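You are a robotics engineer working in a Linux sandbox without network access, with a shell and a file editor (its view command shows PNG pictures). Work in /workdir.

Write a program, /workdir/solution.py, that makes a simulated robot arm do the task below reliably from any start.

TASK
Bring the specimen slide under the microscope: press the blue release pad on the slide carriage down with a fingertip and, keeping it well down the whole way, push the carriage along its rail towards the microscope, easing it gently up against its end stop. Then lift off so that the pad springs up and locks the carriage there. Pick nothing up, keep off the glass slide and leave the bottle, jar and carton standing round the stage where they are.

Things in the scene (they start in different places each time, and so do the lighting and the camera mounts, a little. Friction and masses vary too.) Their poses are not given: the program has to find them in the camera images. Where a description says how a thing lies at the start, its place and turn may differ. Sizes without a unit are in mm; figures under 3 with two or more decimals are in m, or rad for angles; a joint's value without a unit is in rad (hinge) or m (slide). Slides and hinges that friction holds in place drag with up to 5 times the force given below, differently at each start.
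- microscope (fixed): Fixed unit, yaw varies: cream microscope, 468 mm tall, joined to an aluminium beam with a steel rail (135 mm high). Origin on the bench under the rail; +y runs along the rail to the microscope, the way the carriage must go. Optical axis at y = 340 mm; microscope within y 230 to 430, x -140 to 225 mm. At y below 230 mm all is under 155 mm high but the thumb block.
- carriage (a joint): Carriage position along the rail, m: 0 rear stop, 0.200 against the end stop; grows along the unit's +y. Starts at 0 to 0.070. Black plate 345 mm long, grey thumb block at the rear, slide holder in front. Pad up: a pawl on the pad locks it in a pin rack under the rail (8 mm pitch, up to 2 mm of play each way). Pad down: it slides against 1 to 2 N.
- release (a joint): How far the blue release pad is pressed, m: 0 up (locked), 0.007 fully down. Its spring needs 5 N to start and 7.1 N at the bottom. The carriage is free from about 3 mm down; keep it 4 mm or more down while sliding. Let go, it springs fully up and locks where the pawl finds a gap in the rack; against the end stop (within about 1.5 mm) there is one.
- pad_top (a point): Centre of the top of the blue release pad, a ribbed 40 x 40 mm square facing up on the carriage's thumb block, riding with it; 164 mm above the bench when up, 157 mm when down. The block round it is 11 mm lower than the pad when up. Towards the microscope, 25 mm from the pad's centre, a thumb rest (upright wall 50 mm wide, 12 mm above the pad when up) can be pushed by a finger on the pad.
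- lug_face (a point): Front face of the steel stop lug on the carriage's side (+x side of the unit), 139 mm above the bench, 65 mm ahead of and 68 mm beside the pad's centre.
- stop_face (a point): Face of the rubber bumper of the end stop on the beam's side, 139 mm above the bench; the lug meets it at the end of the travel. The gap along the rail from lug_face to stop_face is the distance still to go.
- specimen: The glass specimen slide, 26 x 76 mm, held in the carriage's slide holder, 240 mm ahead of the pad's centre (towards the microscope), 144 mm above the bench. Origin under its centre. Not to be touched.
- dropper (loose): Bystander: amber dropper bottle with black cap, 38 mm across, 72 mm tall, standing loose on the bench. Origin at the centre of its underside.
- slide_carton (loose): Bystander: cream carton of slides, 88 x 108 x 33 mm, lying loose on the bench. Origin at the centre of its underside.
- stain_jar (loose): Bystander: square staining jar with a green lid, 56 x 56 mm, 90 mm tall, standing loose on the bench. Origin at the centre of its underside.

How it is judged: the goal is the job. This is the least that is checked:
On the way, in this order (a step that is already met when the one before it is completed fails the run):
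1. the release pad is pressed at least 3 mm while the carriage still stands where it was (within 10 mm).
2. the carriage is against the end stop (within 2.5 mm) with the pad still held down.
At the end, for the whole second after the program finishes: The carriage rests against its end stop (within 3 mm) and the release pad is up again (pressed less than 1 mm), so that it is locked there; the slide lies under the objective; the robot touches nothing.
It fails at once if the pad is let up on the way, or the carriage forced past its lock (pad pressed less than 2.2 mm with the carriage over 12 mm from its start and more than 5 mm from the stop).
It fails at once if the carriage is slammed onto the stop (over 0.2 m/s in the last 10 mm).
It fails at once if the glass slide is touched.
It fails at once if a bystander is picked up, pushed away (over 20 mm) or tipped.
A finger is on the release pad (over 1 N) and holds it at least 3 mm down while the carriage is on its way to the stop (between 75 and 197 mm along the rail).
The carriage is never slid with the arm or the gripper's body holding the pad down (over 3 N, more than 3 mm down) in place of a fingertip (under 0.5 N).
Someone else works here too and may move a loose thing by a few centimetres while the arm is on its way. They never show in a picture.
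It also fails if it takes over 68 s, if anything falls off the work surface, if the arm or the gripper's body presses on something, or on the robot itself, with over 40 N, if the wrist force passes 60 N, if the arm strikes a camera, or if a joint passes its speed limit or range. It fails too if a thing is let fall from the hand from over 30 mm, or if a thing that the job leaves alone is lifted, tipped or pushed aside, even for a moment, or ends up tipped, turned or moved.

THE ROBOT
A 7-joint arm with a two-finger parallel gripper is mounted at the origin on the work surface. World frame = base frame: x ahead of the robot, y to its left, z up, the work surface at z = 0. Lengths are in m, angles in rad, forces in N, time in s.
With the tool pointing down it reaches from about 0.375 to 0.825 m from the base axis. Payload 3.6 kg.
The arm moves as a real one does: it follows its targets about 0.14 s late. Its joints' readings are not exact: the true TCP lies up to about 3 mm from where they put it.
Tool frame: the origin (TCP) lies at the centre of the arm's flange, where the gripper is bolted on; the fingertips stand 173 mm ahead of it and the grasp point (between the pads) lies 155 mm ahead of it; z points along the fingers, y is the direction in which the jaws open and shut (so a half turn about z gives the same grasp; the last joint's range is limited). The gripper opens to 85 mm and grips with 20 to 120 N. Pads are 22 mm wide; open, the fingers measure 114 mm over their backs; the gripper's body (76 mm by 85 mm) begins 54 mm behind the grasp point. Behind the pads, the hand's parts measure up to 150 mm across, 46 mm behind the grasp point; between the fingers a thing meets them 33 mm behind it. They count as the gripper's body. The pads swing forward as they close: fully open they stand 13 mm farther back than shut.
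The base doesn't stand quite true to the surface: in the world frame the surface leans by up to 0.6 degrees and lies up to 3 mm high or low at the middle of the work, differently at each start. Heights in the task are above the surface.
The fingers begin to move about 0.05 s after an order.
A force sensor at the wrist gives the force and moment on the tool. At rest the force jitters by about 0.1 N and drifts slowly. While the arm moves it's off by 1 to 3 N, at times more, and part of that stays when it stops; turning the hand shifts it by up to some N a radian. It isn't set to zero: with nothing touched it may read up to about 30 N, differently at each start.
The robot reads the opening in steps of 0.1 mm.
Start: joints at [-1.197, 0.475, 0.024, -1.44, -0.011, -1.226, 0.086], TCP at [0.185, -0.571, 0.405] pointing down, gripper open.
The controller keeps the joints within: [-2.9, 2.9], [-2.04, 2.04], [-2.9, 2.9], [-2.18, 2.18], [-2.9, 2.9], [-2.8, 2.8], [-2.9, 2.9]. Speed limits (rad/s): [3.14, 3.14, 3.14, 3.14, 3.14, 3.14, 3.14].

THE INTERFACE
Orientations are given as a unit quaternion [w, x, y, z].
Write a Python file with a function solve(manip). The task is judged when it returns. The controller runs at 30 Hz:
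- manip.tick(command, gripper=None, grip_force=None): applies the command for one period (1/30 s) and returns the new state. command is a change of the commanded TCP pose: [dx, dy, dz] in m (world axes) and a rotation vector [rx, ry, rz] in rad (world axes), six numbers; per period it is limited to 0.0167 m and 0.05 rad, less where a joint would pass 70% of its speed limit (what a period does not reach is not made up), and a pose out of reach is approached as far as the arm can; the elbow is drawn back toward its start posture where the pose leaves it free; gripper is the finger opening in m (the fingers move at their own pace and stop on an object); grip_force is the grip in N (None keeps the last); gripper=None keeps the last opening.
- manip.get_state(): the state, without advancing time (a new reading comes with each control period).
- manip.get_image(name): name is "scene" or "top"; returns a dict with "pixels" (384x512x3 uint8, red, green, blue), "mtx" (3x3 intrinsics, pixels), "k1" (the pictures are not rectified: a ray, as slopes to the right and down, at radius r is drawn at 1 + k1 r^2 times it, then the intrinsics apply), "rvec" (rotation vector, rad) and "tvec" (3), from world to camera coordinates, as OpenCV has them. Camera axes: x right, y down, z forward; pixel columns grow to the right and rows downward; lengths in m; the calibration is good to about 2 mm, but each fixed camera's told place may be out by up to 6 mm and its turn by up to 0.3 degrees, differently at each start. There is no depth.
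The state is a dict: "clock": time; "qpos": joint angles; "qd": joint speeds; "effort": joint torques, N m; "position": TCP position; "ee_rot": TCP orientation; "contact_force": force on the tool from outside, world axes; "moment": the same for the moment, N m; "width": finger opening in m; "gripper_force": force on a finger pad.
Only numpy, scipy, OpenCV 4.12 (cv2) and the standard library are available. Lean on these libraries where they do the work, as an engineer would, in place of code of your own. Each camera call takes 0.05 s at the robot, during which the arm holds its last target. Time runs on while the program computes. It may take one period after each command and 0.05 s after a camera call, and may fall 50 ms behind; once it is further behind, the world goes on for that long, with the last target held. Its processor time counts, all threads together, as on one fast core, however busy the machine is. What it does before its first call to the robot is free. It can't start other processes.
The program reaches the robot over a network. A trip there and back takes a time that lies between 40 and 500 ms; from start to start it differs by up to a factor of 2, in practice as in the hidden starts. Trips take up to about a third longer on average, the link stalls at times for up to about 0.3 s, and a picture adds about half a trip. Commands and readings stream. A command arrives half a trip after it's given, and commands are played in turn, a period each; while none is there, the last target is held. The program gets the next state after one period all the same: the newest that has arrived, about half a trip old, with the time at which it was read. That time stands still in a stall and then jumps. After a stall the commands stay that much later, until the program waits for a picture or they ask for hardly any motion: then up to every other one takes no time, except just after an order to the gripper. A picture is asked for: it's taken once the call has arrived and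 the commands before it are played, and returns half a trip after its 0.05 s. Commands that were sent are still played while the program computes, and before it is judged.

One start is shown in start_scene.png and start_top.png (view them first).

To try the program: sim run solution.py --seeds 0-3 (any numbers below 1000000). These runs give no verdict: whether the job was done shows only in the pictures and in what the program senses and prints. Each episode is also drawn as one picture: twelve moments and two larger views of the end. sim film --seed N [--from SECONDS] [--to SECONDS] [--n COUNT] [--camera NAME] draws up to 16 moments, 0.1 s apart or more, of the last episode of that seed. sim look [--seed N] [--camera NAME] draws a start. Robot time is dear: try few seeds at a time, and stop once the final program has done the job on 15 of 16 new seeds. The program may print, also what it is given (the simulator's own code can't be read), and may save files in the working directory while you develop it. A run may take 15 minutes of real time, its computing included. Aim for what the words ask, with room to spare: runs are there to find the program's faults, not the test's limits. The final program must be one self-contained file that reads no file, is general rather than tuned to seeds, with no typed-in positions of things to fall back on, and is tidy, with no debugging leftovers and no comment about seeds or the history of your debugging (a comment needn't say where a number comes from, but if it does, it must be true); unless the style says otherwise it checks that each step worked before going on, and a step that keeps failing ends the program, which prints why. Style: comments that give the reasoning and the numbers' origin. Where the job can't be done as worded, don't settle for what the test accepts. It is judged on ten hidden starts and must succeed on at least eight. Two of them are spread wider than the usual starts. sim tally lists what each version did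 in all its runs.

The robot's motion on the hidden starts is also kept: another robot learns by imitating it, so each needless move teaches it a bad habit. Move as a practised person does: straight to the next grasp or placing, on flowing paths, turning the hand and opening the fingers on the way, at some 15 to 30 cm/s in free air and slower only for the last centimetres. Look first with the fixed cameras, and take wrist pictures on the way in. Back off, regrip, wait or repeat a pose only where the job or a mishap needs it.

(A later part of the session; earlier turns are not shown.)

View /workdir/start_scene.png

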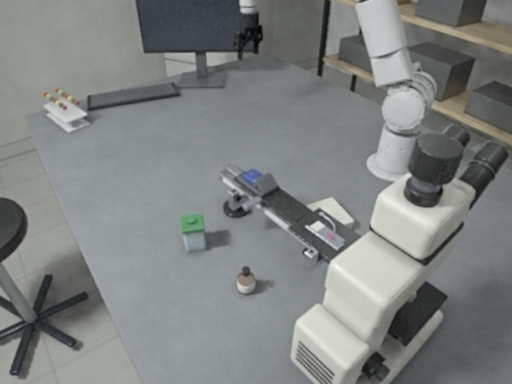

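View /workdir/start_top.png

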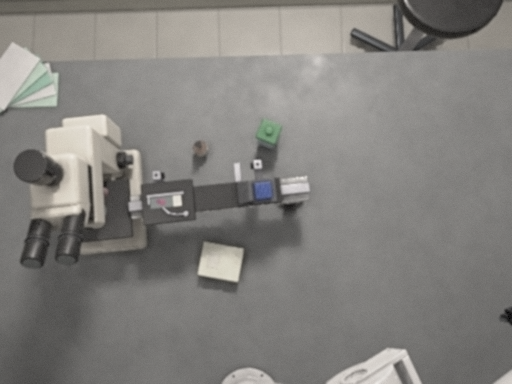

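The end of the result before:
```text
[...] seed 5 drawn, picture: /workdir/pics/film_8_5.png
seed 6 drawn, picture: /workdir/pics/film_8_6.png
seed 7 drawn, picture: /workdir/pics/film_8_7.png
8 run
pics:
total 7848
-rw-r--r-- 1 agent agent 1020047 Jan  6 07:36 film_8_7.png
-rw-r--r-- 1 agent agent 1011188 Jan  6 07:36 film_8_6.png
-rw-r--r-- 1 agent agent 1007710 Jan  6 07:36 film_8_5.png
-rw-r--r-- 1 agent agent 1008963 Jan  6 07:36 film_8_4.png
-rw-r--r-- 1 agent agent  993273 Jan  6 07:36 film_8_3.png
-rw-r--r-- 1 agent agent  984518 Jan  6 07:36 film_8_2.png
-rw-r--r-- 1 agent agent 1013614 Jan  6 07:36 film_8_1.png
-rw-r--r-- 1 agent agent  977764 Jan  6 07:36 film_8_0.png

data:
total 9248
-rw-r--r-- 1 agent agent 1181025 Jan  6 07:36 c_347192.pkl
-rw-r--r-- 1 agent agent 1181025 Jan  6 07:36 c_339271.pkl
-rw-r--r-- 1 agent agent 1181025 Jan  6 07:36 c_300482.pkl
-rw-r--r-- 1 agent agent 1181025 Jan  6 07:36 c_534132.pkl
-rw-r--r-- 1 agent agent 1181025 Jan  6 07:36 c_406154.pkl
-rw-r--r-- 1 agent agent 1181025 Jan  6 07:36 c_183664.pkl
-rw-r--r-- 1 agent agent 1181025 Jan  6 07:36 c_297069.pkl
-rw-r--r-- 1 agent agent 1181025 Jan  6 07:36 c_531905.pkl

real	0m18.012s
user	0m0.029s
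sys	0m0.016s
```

```bash
cd /workdir; cat > m.py <<'E'
import pickle,glob,cv2,numpy as np
fs=sorted(glob.glob('data/c_*.pkl')); print(fs)
D=[pickle.load(open(f,'rb')) for f in fs]
print(D[0]['top']['pixels'].dtype)
for n in ('top','scene'):
    ims=[np.asarray(d[n]['pixels'],np.uint8)[:,:,::-1] for d in D]; ims.append(ims[0]*0)
    cv2.imwrite(n+'_all.png',np.vstack([np.hstack(ims[i:i+3]) for i in (0,3,6)]))
    R=cv2.Rodrigues(D[0][n]['rvec'])[0]; print(-R.T@D[0][n]['tvec'])
E
python3 m.py
```

View /workdir/top_all.png

View /workdir/scene_all.png

View /workdir/pics/film_8_0.png

```text
['data/c_183664.pkl', 'data/c_297069.pkl', 'data/c_300482.pkl', 'data/c_339271.pkl', 'data/c_347192.pkl', 'data/c_406154.pkl', 'data/c_531905.pkl', 'data/c_534132.pkl']
uint8
[ 0.34631244 -0.02966085  1.26670237]
[0.96146078 0.51708452 0.68361044]
```

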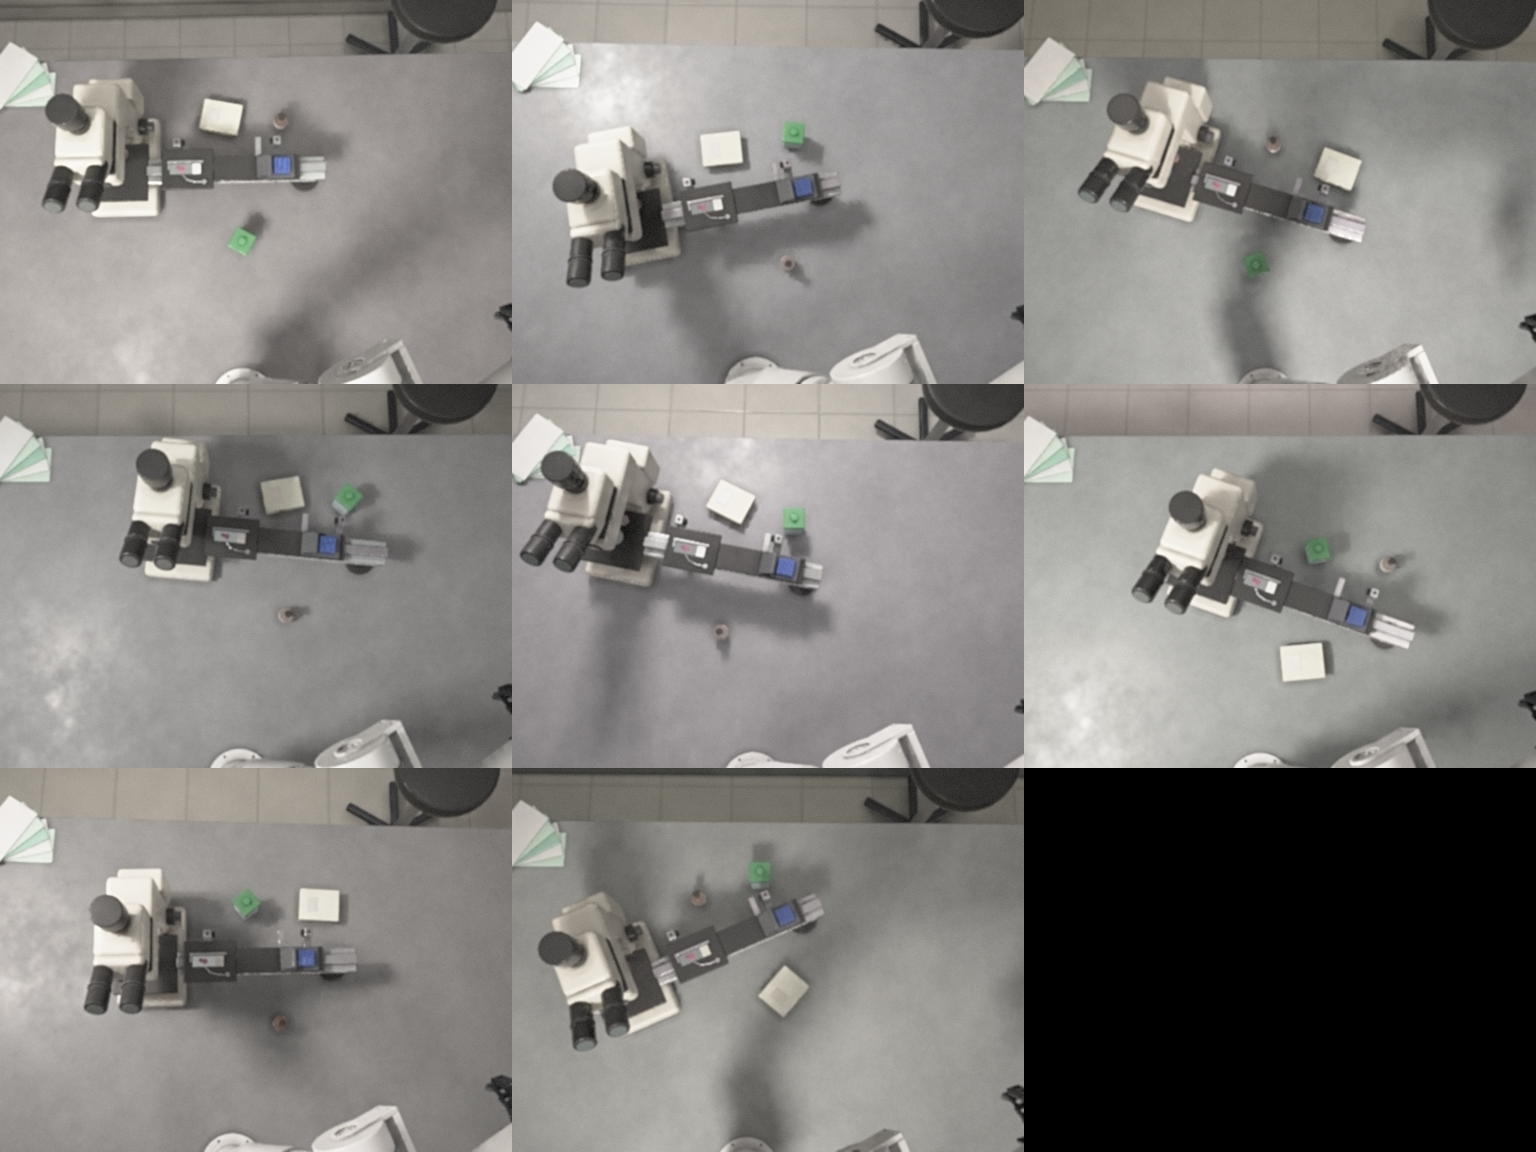

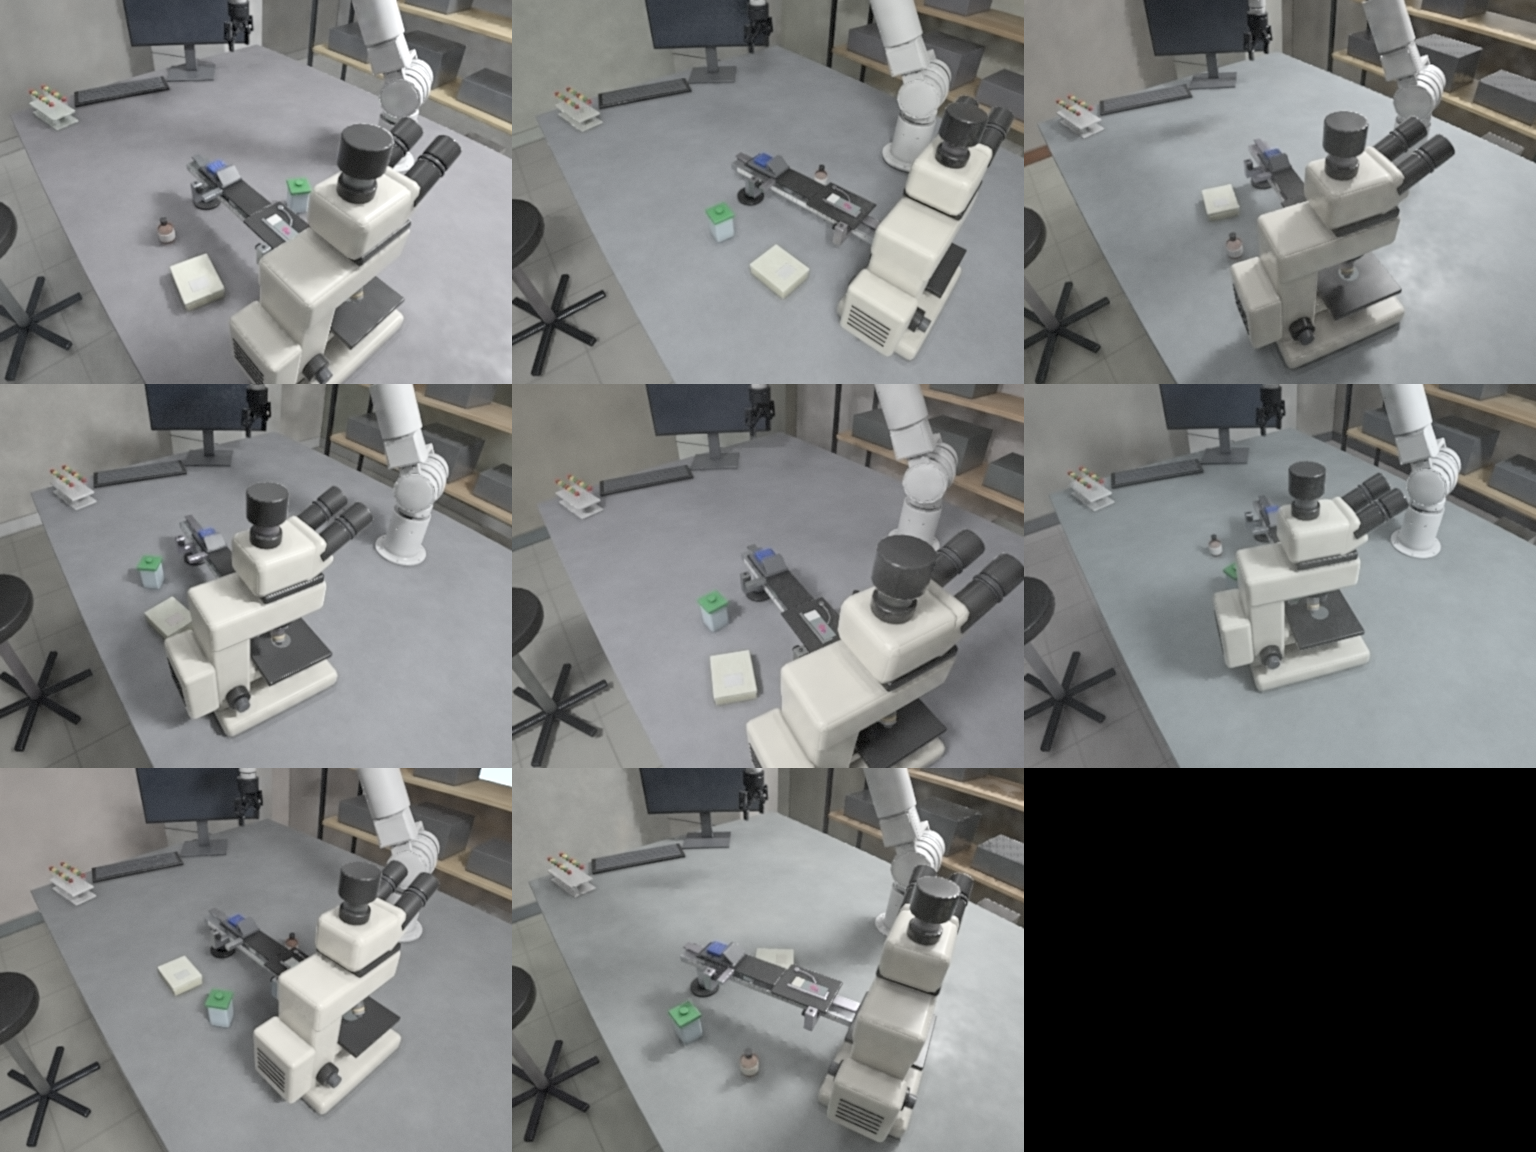

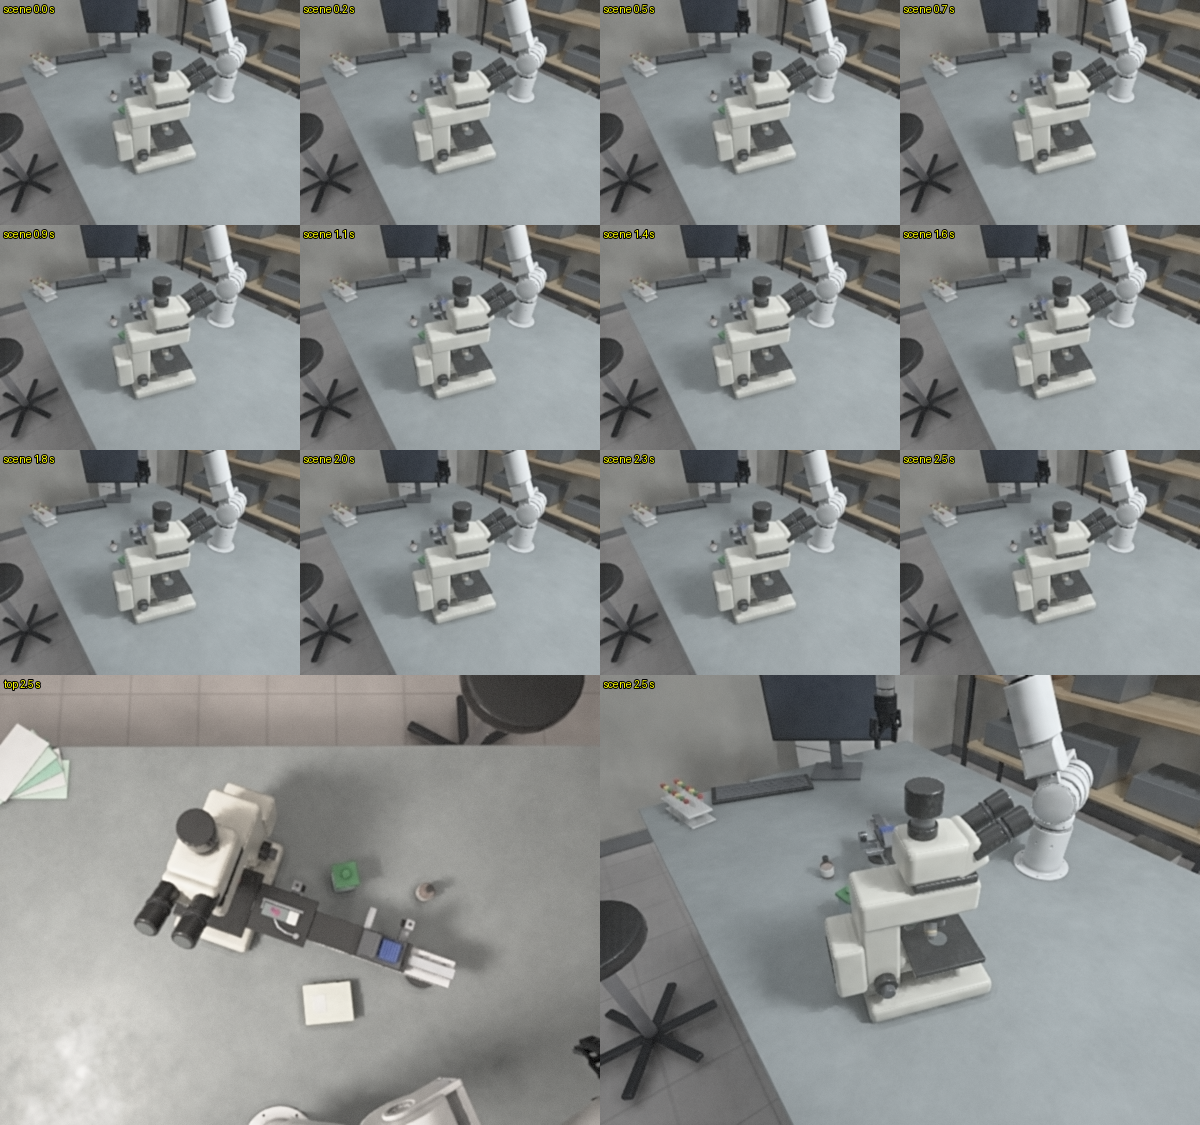

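```bash
cd /workdir; cat > r.py <<'E'
import pickle,glob,cv2,numpy as np
from scipy import ndimage as ni
fs=sorted(glob.glob('data/c_*.pkl'))
D=[pickle.load(open(f,'rb')) for f in fs]
def proj(c,P):
    R=cv2.Rodrigues(c['rvec'])[0]; q=P@R.T+c['tvec']; s=q[...,:2]/q[...,2:]
    s=s*(1+c['k1']*(s**2).sum(-1,keepdims=True)); return s*np.diag(c['mtx'])[:2]+c['mtx'][:2,2]
def back(c,uv,z):
    s=cv2.undistortPoints(np.array([[uv]],float),c['mtx'],np.array([c['k1'],0,0,0]))[0,0]
    R=cv2.Rodrigues(c['rvec'])[0]; o=-R.T@c['tvec']; d=R.T@np.r_[s,1]; return o+d*(z-o[2])/d[2]
out=[]
for d in D:
    c=d['top']; im=c['pixels'].astype(float)
    b=im[...,2]-(im[...,0]+im[...,1])/2
    l,n=ni.label(b>0.55*b.max()); k=np.argmax(np.bincount(l.ravel())[1:])+1
    p=back(c,ni.center_of_mass(l==k)[::-1],.164)
    pk=ni.gaussian_filter(im[...,0]+im[...,2]*.3-1.3*im[...,1],1)
    vv,uu=np.mgrid[:384,:512]; pu=proj(c,p); rr=np.hypot(uu-pu[0],vv-pu[1])
    pk[(rr<85)|(rr>115)|(uu>pu[0]-60)]=0
    v,u=np.unravel_index(pk.argmax(),pk.shape); s=back(c,(u,v),.145)
    a=(s-p)[:2]; L=np.linalg.norm(a); a/=L; print(p,b.max(),L,pk.max(),np.degrees(np.arctan2(-a[0],a[1])))
    ex=np.array([a[1],-a[0]])
    Y,X=np.meshgrid(np.arange(-.13,.37,.0006),np.arange(-.07,.1,.0006))
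    P=np.dstack([p[:2]+X[...,None]*ex+Y[...,None]*a,np.full(X.shape,.143)])
    m=proj(c,P).astype(np.float32)
    o=cv2.remap(c['pixels'][:,:,::-1].copy(),m,None,cv2.INTER_CUBIC)
    for y in np.arange(-.1,.37,.05): cv2.line(o,(int((y+.13)/.0006),0),(int((y+.13)/.0006),10),(0,0,255))
    for x in np.arange(-.05,.1,.05): cv2.line(o,(0,int((x+.07)/.0006)),(10,int((x+.07)/.0006)),(0,0,255))
    out.append(o)
cv2.imwrite('z.png',np.hstack([np.vstack(out[:4]),np.vstack(out[4:8])]))
E
python3 r.py
```

View /workdir/z.png

```text
[ 0.58062502 -0.0994576   0.164     ] 78.5 0.24827239668640885 52.930175980438634 -0.47981243546789265
[ 0.5132248  -0.10994685  0.164     ] 57.0 0.2498954932586125 47.261156683092665 12.159477717747944
[ 0.46910502 -0.11506437  0.164     ] 48.0 0.24917375032430664 50.52381621589579 -16.198513807780213
[ 0.58340879 -0.22177782  0.164     ] 64.0 0.24797549773081254 23.70893255366698 -6.620692924208406
[ 0.53685437 -0.07028466  0.164     ] 72.0 0.25160878962197464 47.802878336600045 -10.034783416821963
[ 0.42318157 -0.22900119  0.164     ] 59.0 0.25098525309352665 51.54397940738063 -20.375293084465827
[ 0.5293002  -0.17166164  0.164     ] 59.5 0.2503244105950542 22.990139739307946 2.2121627025957906
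[ 0.63553006 -0.09186353  0.164     ] 51.5 0.2506321552390325 47.507227066784324 23.83035529039758
```

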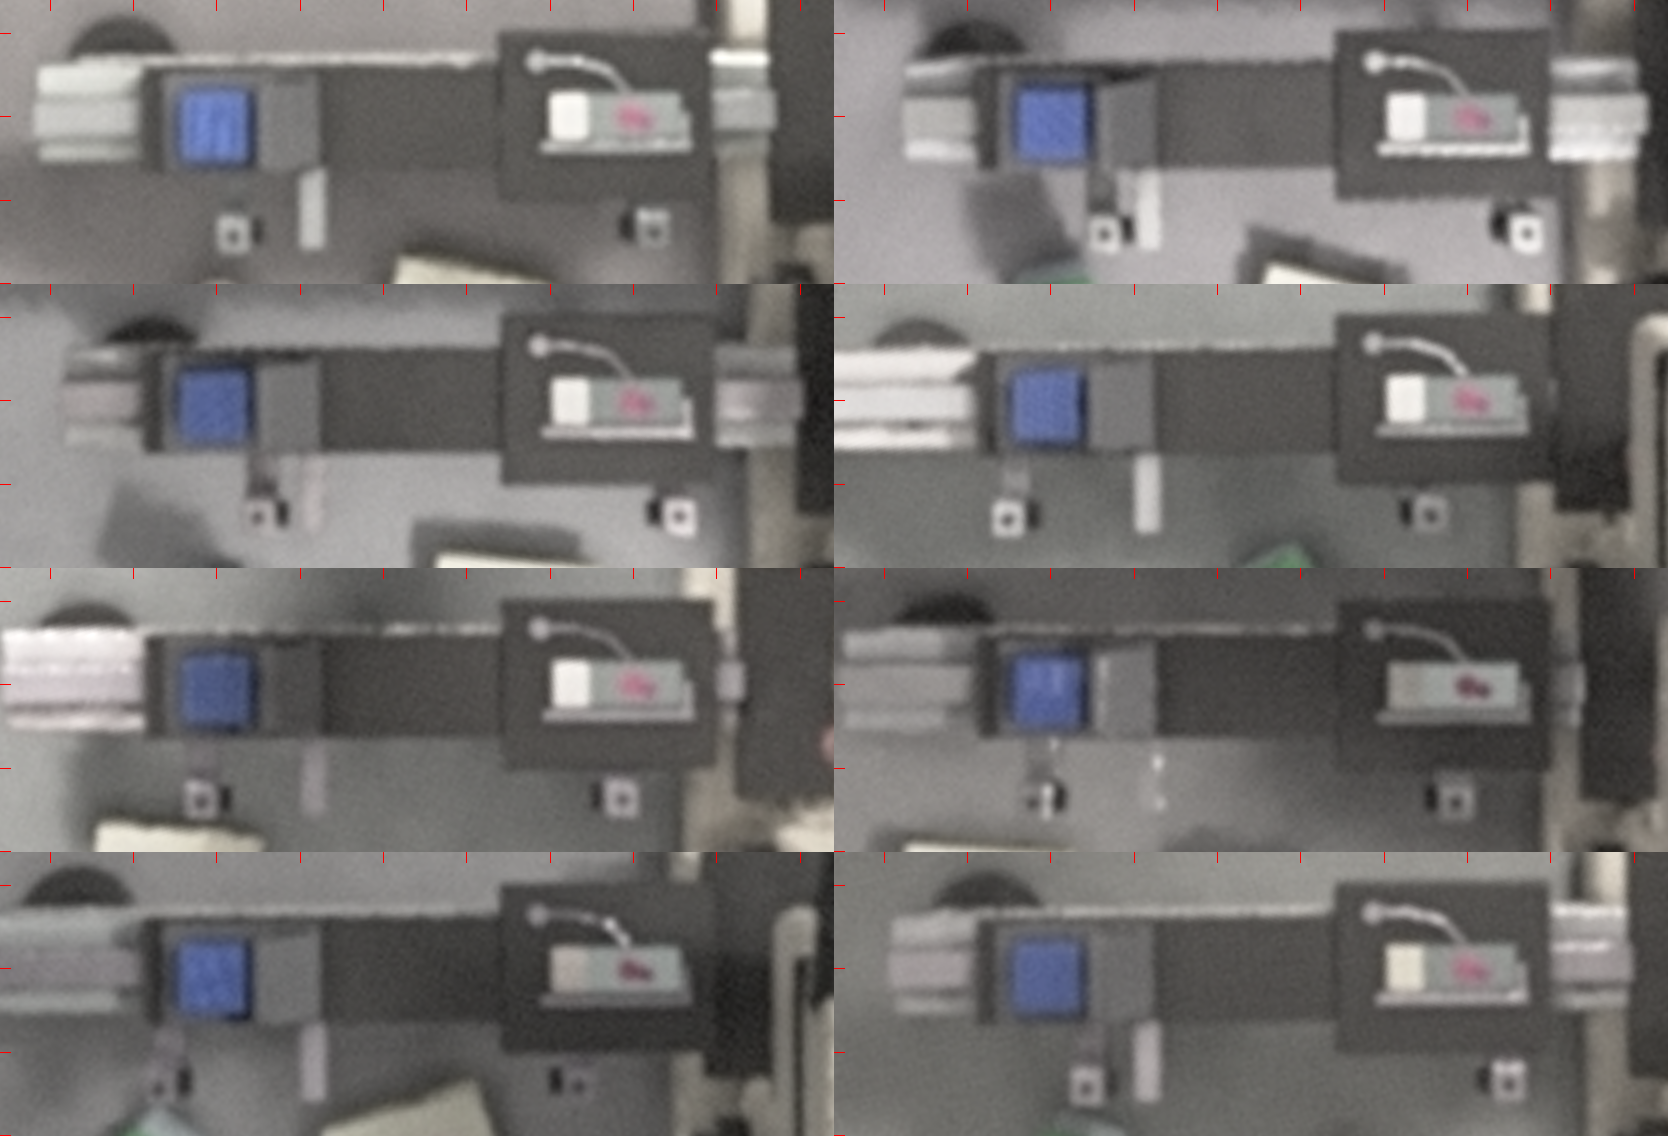

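```bash
cd /workdir; cat > vis.py <<'E'
import cv2
import numpy as np
from scipy import ndimage, optimize
from scipy.spatial.transform import Rotation

PAD_TOP = 0.164
PAD_SIDE = 0.040
TRAVEL_MIN, TRAVEL_MAX = 0.130, 0.200
LUG_AHEAD, LUG_BESIDE = 0.065, 0.068
DECK = 0.143
STAIN_AHEAD = 0.250
class Failure(Exception): pass

class View:
    def __init__(self, image):
        self.rgb = np.asarray(image["pixels"], np.float32)
        self.mtx = np.asarray(image["mtx"], float)
        self.k1 = float(image["k1"])
        self.rot = Rotation.from_rotvec(image["rvec"]).as_matrix()
        self.tvec = np.asarray(image["tvec"], float)
    def on_plane(self, pixels, z):
        rays = cv2.undistortPoints(np.asarray(pixels, float).reshape(-1, 1, 2), self.mtx, np.array([self.k1, 0, 0, 0]))[:, 0]
        rays = np.c_[rays, np.ones(len(rays))] @ self.rot
        eye = -self.rot.T @ self.tvec
        return (eye + rays * (z - eye[2]) / rays[:, 2:])[:, :2]
    def sample(self, layer, xy, z):
        points = np.concatenate([xy, np.full(xy.shape[:-1] + (1,), z)], -1) @ self.rot.T + self.tvec
        rays = points[..., :2] / points[..., 2:]
        rays *= 1 + self.k1 * (rays ** 2).sum(-1, keepdims=True)
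        uv = rays * np.diag(self.mtx)[:2] + self.mtx[:2, 2]
        return ndimage.map_coordinates(layer, [uv[..., 1], uv[..., 0]], order=1, mode="nearest")

def find_pad(view):
    r,g,b = np.moveaxis(view.rgb,2,0)
    blue = cv2.GaussianBlur((b-np.maximum(r,g))/(b+20),(0,0),0.7)
    labels,n = ndimage.label(blue>0.17)
    best=None
    for k,box in enumerate(ndimage.find_objects(labels),1):
        rows,cols=np.nonzero(labels[box]==k)
        if len(rows)<60: continue
        xy=view.on_plane(np.c_[cols+box[1].start,rows+box[0].start],PAD_TOP)
        sides=np.sqrt(12*np.linalg.eigvalsh(np.cov(xy.T)))
        print('  blob',sides,blue[box].max(),xy.mean(0))
        e=np.abs(sides-PAD_SIDE).max()
        if best is None or e<best[0]: best=(e,xy.mean(0))
    return best[1]
E
cat > t.py <<'E'
from vis import *
import pickle,glob
np.set_printoptions(precision=4,suppress=True)
acc=[]
prof=[]
for f in sorted(glob.glob('data/c_*.pkl')):
    v=View(pickle.load(open(f,'rb'))['top']); p=find_pad(v)
    r,g,b=np.moveaxis(v.rgb,2,0)
    pink=cv2.GaussianBlur((0.7*r+0.3*b-g)/(r+20),(0,0),1.5)
    ang=np.radians(np.arange(-180,180,.1)); A=np.c_[-np.sin(ang),np.cos(ang)]
    s=v.sample(pink,p+A*STAIN_AHEAD,DECK); k=s.argmax(); print('  pink',s.max(),np.degrees(ang[k]),s[np.abs(ang-ang[k])>.08].max())
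    a=A[k]; ex=np.array([a[1],-a[0]])
    Y,X=np.meshgrid(np.arange(-.07,.32,.00025),np.arange(-.07,.1,.00025))
    o=v.sample(np.log(v.rgb.mean(2)+10),p+X[...,None]*ex+Y[...,None]*a,DECK); acc.append(o-o.mean())
m=np.mean(acc,0)
for y0,y1 in [(.08,.16),(.18,.195),(.205,.222),(.23,.27),(.285,.295)]:
    pr=m[:,(Y[0]>y0)&(Y[0]<y1)].mean(1); gr=np.gradient(ndimage.gaussian_filter1d(pr,3))
    from scipy.signal import find_peaks
    print(y0,[(round(X[i,0]*1000,1),round(gr[i]*100,1)) for i in find_peaks(abs(gr),.004)[0]])
cv2.imwrite('z.png',cv2.normalize(m,None,0,255,cv2.NORM_MINMAX))
E
python3 t.py | sed 's/np.float..//g'
```

View /workdir/z.png

```text
  blob [0.0419 0.0425] 0.31936896 [ 0.5819 -0.0993]
  pink 0.15989727 -0.30000000001021476 0.018745838
  blob [0.0403 0.0423] 0.29675677 [ 0.512  -0.1095]
  pink 0.1572505 11.799999999989097 0.018793253
  blob [0.039  0.0396] 0.2744687 [ 0.4697 -0.1138]
  pink 0.16548468 -16.100000000009317 0.025533348
  blob [0.0426 0.0435] 0.3307979 [ 0.5838 -0.2208]
  pink 0.105294965 -6.6000000000098575 0.013037042
  blob [0.0429 0.0444] 0.320844 [ 0.5359 -0.0696]
  pink 0.1528048 -10.500000000009635 0.0207699
  blob [0.0409 0.0415] 0.28430018 [ 0.4243 -0.2283]
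  pink 0.17056635 -20.200000000009084 0.011399081
  blob [0.0409 0.043 ] 0.31190547 [ 0.529  -0.1707]
  pink 0.10731531 1.9999999999896545 0.013039806
  blob [0.039 0.04 ] 0.28402725 [ 0.6359 -0.0912]
  pink 0.16608858 23.89999999998841 0.01901059
0.08 [((-39.0), (0.5)), ((-31.2), (-2.5)), ((31.3), (1.2)), ((90.0), (0.4))]
0.18 [((-51.7), (-1.9)), ((-39.7), (1.6)), ((-27.7), (-1.6)), ((50.5), (1.2)), ((97.5), (0.9))]
0.205 [((-52.0), (-1.6)), ((-37.2), (2.6)), ((-29.7), (-2.9)), ((-15.5), (3.7)), ((12.8), (-1.4)), ((22.5), (-2.8)), ((50.8), (1.2))]
0.23 [((-52.5), (-1.4)), ((-32.2), (0.5)), ((-14.7), (2.2)), ((10.5), (-0.5)), ((15.3), (0.5)), ((22.5), (-2.9)), ((50.5), (1.1))]
0.285 [((-52.5), (-1.4)), ((21.0), (-0.4)), ((48.8), (1.2))]
[ WARN:0@1.911] global loadsave.cpp:1063 imwrite_ Unsupported depth image for selected encoder is fallbacked to CV_8U.
```

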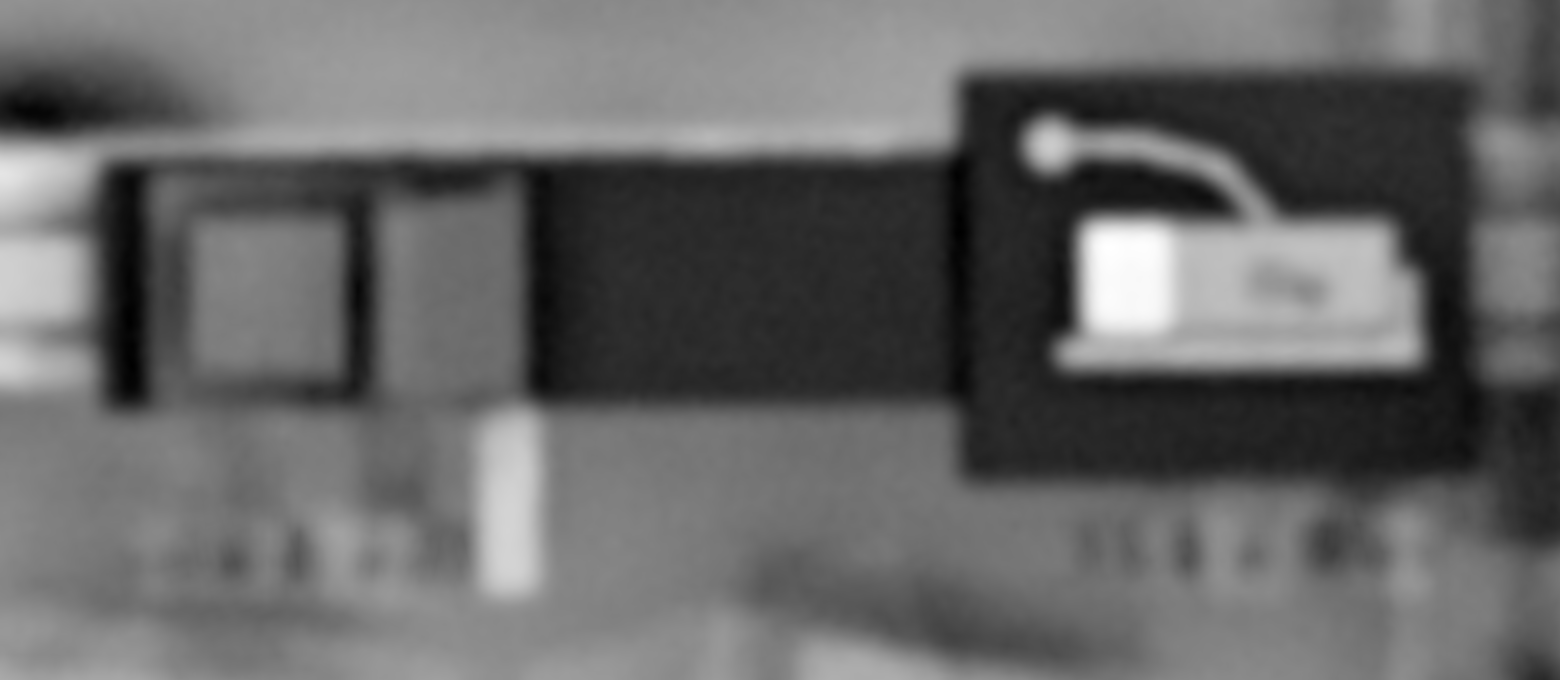

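```bash
cd /workdir; cat >> vis.py <<'E'

def find_dir(v,p):
    r,g,b=np.moveaxis(v.rgb,2,0)
    pink=cv2.GaussianBlur((0.7*r+0.3*b-g)/(r+20),(0,0),1.5)
    ang=np.radians(np.arange(-180,180,.1)); A=np.c_[-np.sin(ang),np.cos(ang)]
    s=v.sample(pink,p+A*STAIN_AHEAD,DECK); return A[s.argmax()]

def find_togo(v,p,a,full=False):
    ex=np.array([a[1],-a[0]])
    L=np.log(v.rgb.mean(2)+10)
    spot=ndimage.gaussian_laplace(L,1.2)
    togo=np.arange(.11,.215,.0005)
    sc=0
    for off,z in ((.0035,.139),(.0195,.147),(-.218,.139),(-.2325,.147)):
        xy=p+ex*LUG_BESIDE+(LUG_AHEAD+togo+off)[:,None]*a
        sc=sc+np.clip(v.sample(spot,xy,z),-1,.08)
    k=sc.argmax(); print('  togo',togo[k],sc[k],sc[abs(togo-togo[k])>.006].max())
    return togo[k]
E
cat > t.py <<'E'
from vis import *
import pickle,glob
np.set_printoptions(precision=4,suppress=True)
acc=[]
for f in sorted(glob.glob('data/c_*.pkl')):
    v=View(pickle.load(open(f,'rb'))['top']); p=find_pad(v); a=find_dir(v,p); t=find_togo(v,p,a)
    ex=np.array([a[1],-a[0]])
    Y,X=np.meshgrid(np.arange(-.26,.05,.0002),np.arange(.04,.1,.0002))
    o=v.sample(np.log(v.rgb.mean(2)+10),p+X[...,None]*ex+(Y[...,None]+t+.065)*a,.143); acc.append(o-o.mean())
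m=np.mean(acc,0)
from scipy.signal import find_peaks
pr=m[(X[:,0]>.066)&(X[:,0]<.071)].mean(0); print(Y[0][find_peaks(-pr,prominence=.1)[0]])
cv2.imwrite('z.png',cv2.normalize(m,None,0,255,cv2.NORM_MINMAX).astype(np.uint8))
E
python3 t.py
cat vis.py > e1.py; cat >> e1.py <<'E'
import pickle
def solve(m):
    img=m.get_image('top'); v=View(img); p=find_pad(v); a=find_dir(v,p); togo=find_togo(v,p,a)
    s=m.get_state(); cmd=np.array(s['position']); log=[]
    R0=Rotation.from_quat(np.roll(s['ee_rot'],-1))
    A=np.r_[a,0]; Z=np.array([0,0,-1.])
    c=[Rotation.from_matrix(np.c_[k*A,np.cross(Z,k*A),Z]) for k in (1,-1)]
    rv=min([(r*R0.inv()).as_rotvec() for r in c],key=np.linalg.norm)
    def go(t,rot=np.zeros(3),ph=0):
        nonlocal cmd,s
        s=m.tick(np.r_[t-cmd,rot],gripper=0,grip_force=60); cmd=t.copy()
        log.append(np.r_[ph,s['clock'],cmd,s['position'],s['contact_force'],s['moment'],s['width'],s['qpos'],s['ee_rot']])
    P0=cmd.copy(); P2=np.r_[p-.002*a,.164+.173+.012]; P1=np.r_[P2[:2],P0[2]]
    N=100;u0=0
    for i in range(1,N+1):
        t=i/N; u=t*t*(3-2*t); go((1-u)**2*P0+2*u*(1-u)*P1+u*u*P2,rv*(u-u0),0); u0=u
    for i in range(20): go(cmd,ph=1)
    f0=np.array(s['contact_force'])
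    while s['contact_force'][2]-f0[2]<11 and cmd[2]>.31: go(cmd+Z*.005/30,ph=2)
    for i in range(20): go(cmd,ph=3)
    c0=cmd.copy()
    while True:
        d=(cmd-c0)@A; f=s['contact_force']-f0
        if d>togo+.04 or -f@A>20: break
        go(cmd+A*(.02 if d<.02 else .06 if d<togo-.01 else .008)/30-Z*np.clip((f[2]-14)*.0006,-.004,.004)/30,ph=4)
    for i in range(20): go(cmd,ph=5)
    for i in range(60): go(cmd-Z*.01/30,ph=6)
    for i in range(40): go(cmd-Z*.03/30-A*.09/30,ph=7)
    for i in range(10): go(cmd,ph=7)
    pickle.dump(dict(log=np.array(log),p=p,a=a,togo=togo,f0=f0,top=m.get_image('top'),scene=m.get_image('scene')),open('data/e_%d.pkl'%int(abs(img['tvec'][0])*1e7),'wb'))
E
sim run e1.py --seeds 6
```

View /workdir/z.png

```text
  blob [0.0419 0.0425] 0.31936896 [ 0.5819 -0.0993]
  togo 0.17600000000000005 0.31328306 0.19420144
  blob [0.0403 0.0423] 0.29675677 [ 0.512  -0.1095]
  togo 0.19200000000000006 0.32 0.1709029
  blob [0.039  0.0396] 0.2744687 [ 0.4697 -0.1138]
  togo 0.15550000000000003 0.32 0.1851425
  blob [0.0426 0.0435] 0.3307979 [ 0.5838 -0.2208]
  togo 0.1325 0.3138866 0.12339854
  blob [0.0429 0.0444] 0.320844 [ 0.5359 -0.0696]
  togo 0.19900000000000007 0.3154254 0.042606533
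  blob [0.0409 0.0415] 0.28430018 [ 0.4243 -0.2283]
  togo 0.14 0.32 0.1913144
  blob [0.0409 0.043 ] 0.31190547 [ 0.529  -0.1707]
  togo 0.15600000000000003 0.32 0.2054643
  blob [0.039 0.04 ] 0.28402725 [ 0.6359 -0.0912]
  togo 0.18900000000000006 0.31779668 0.14971063
[-0.2324 -0.2174  0.0058  0.0208]
seed 6: ran (25.2 s)
  peaks (forces smoothed over 0.04 s; joint_speed as a share of its limit): {'wrist_N': 49.36, 'joint_speed': 0.24}
  printed:
      blob [0.03898393 0.04003044] 0.28402725 [ 0.63589404 -0.09121167]
      togo 0.18900000000000006 0.31779668 0.14971063
seed 6 drawn, picture: /workdir/pics/film_9_6.png
1 run
```

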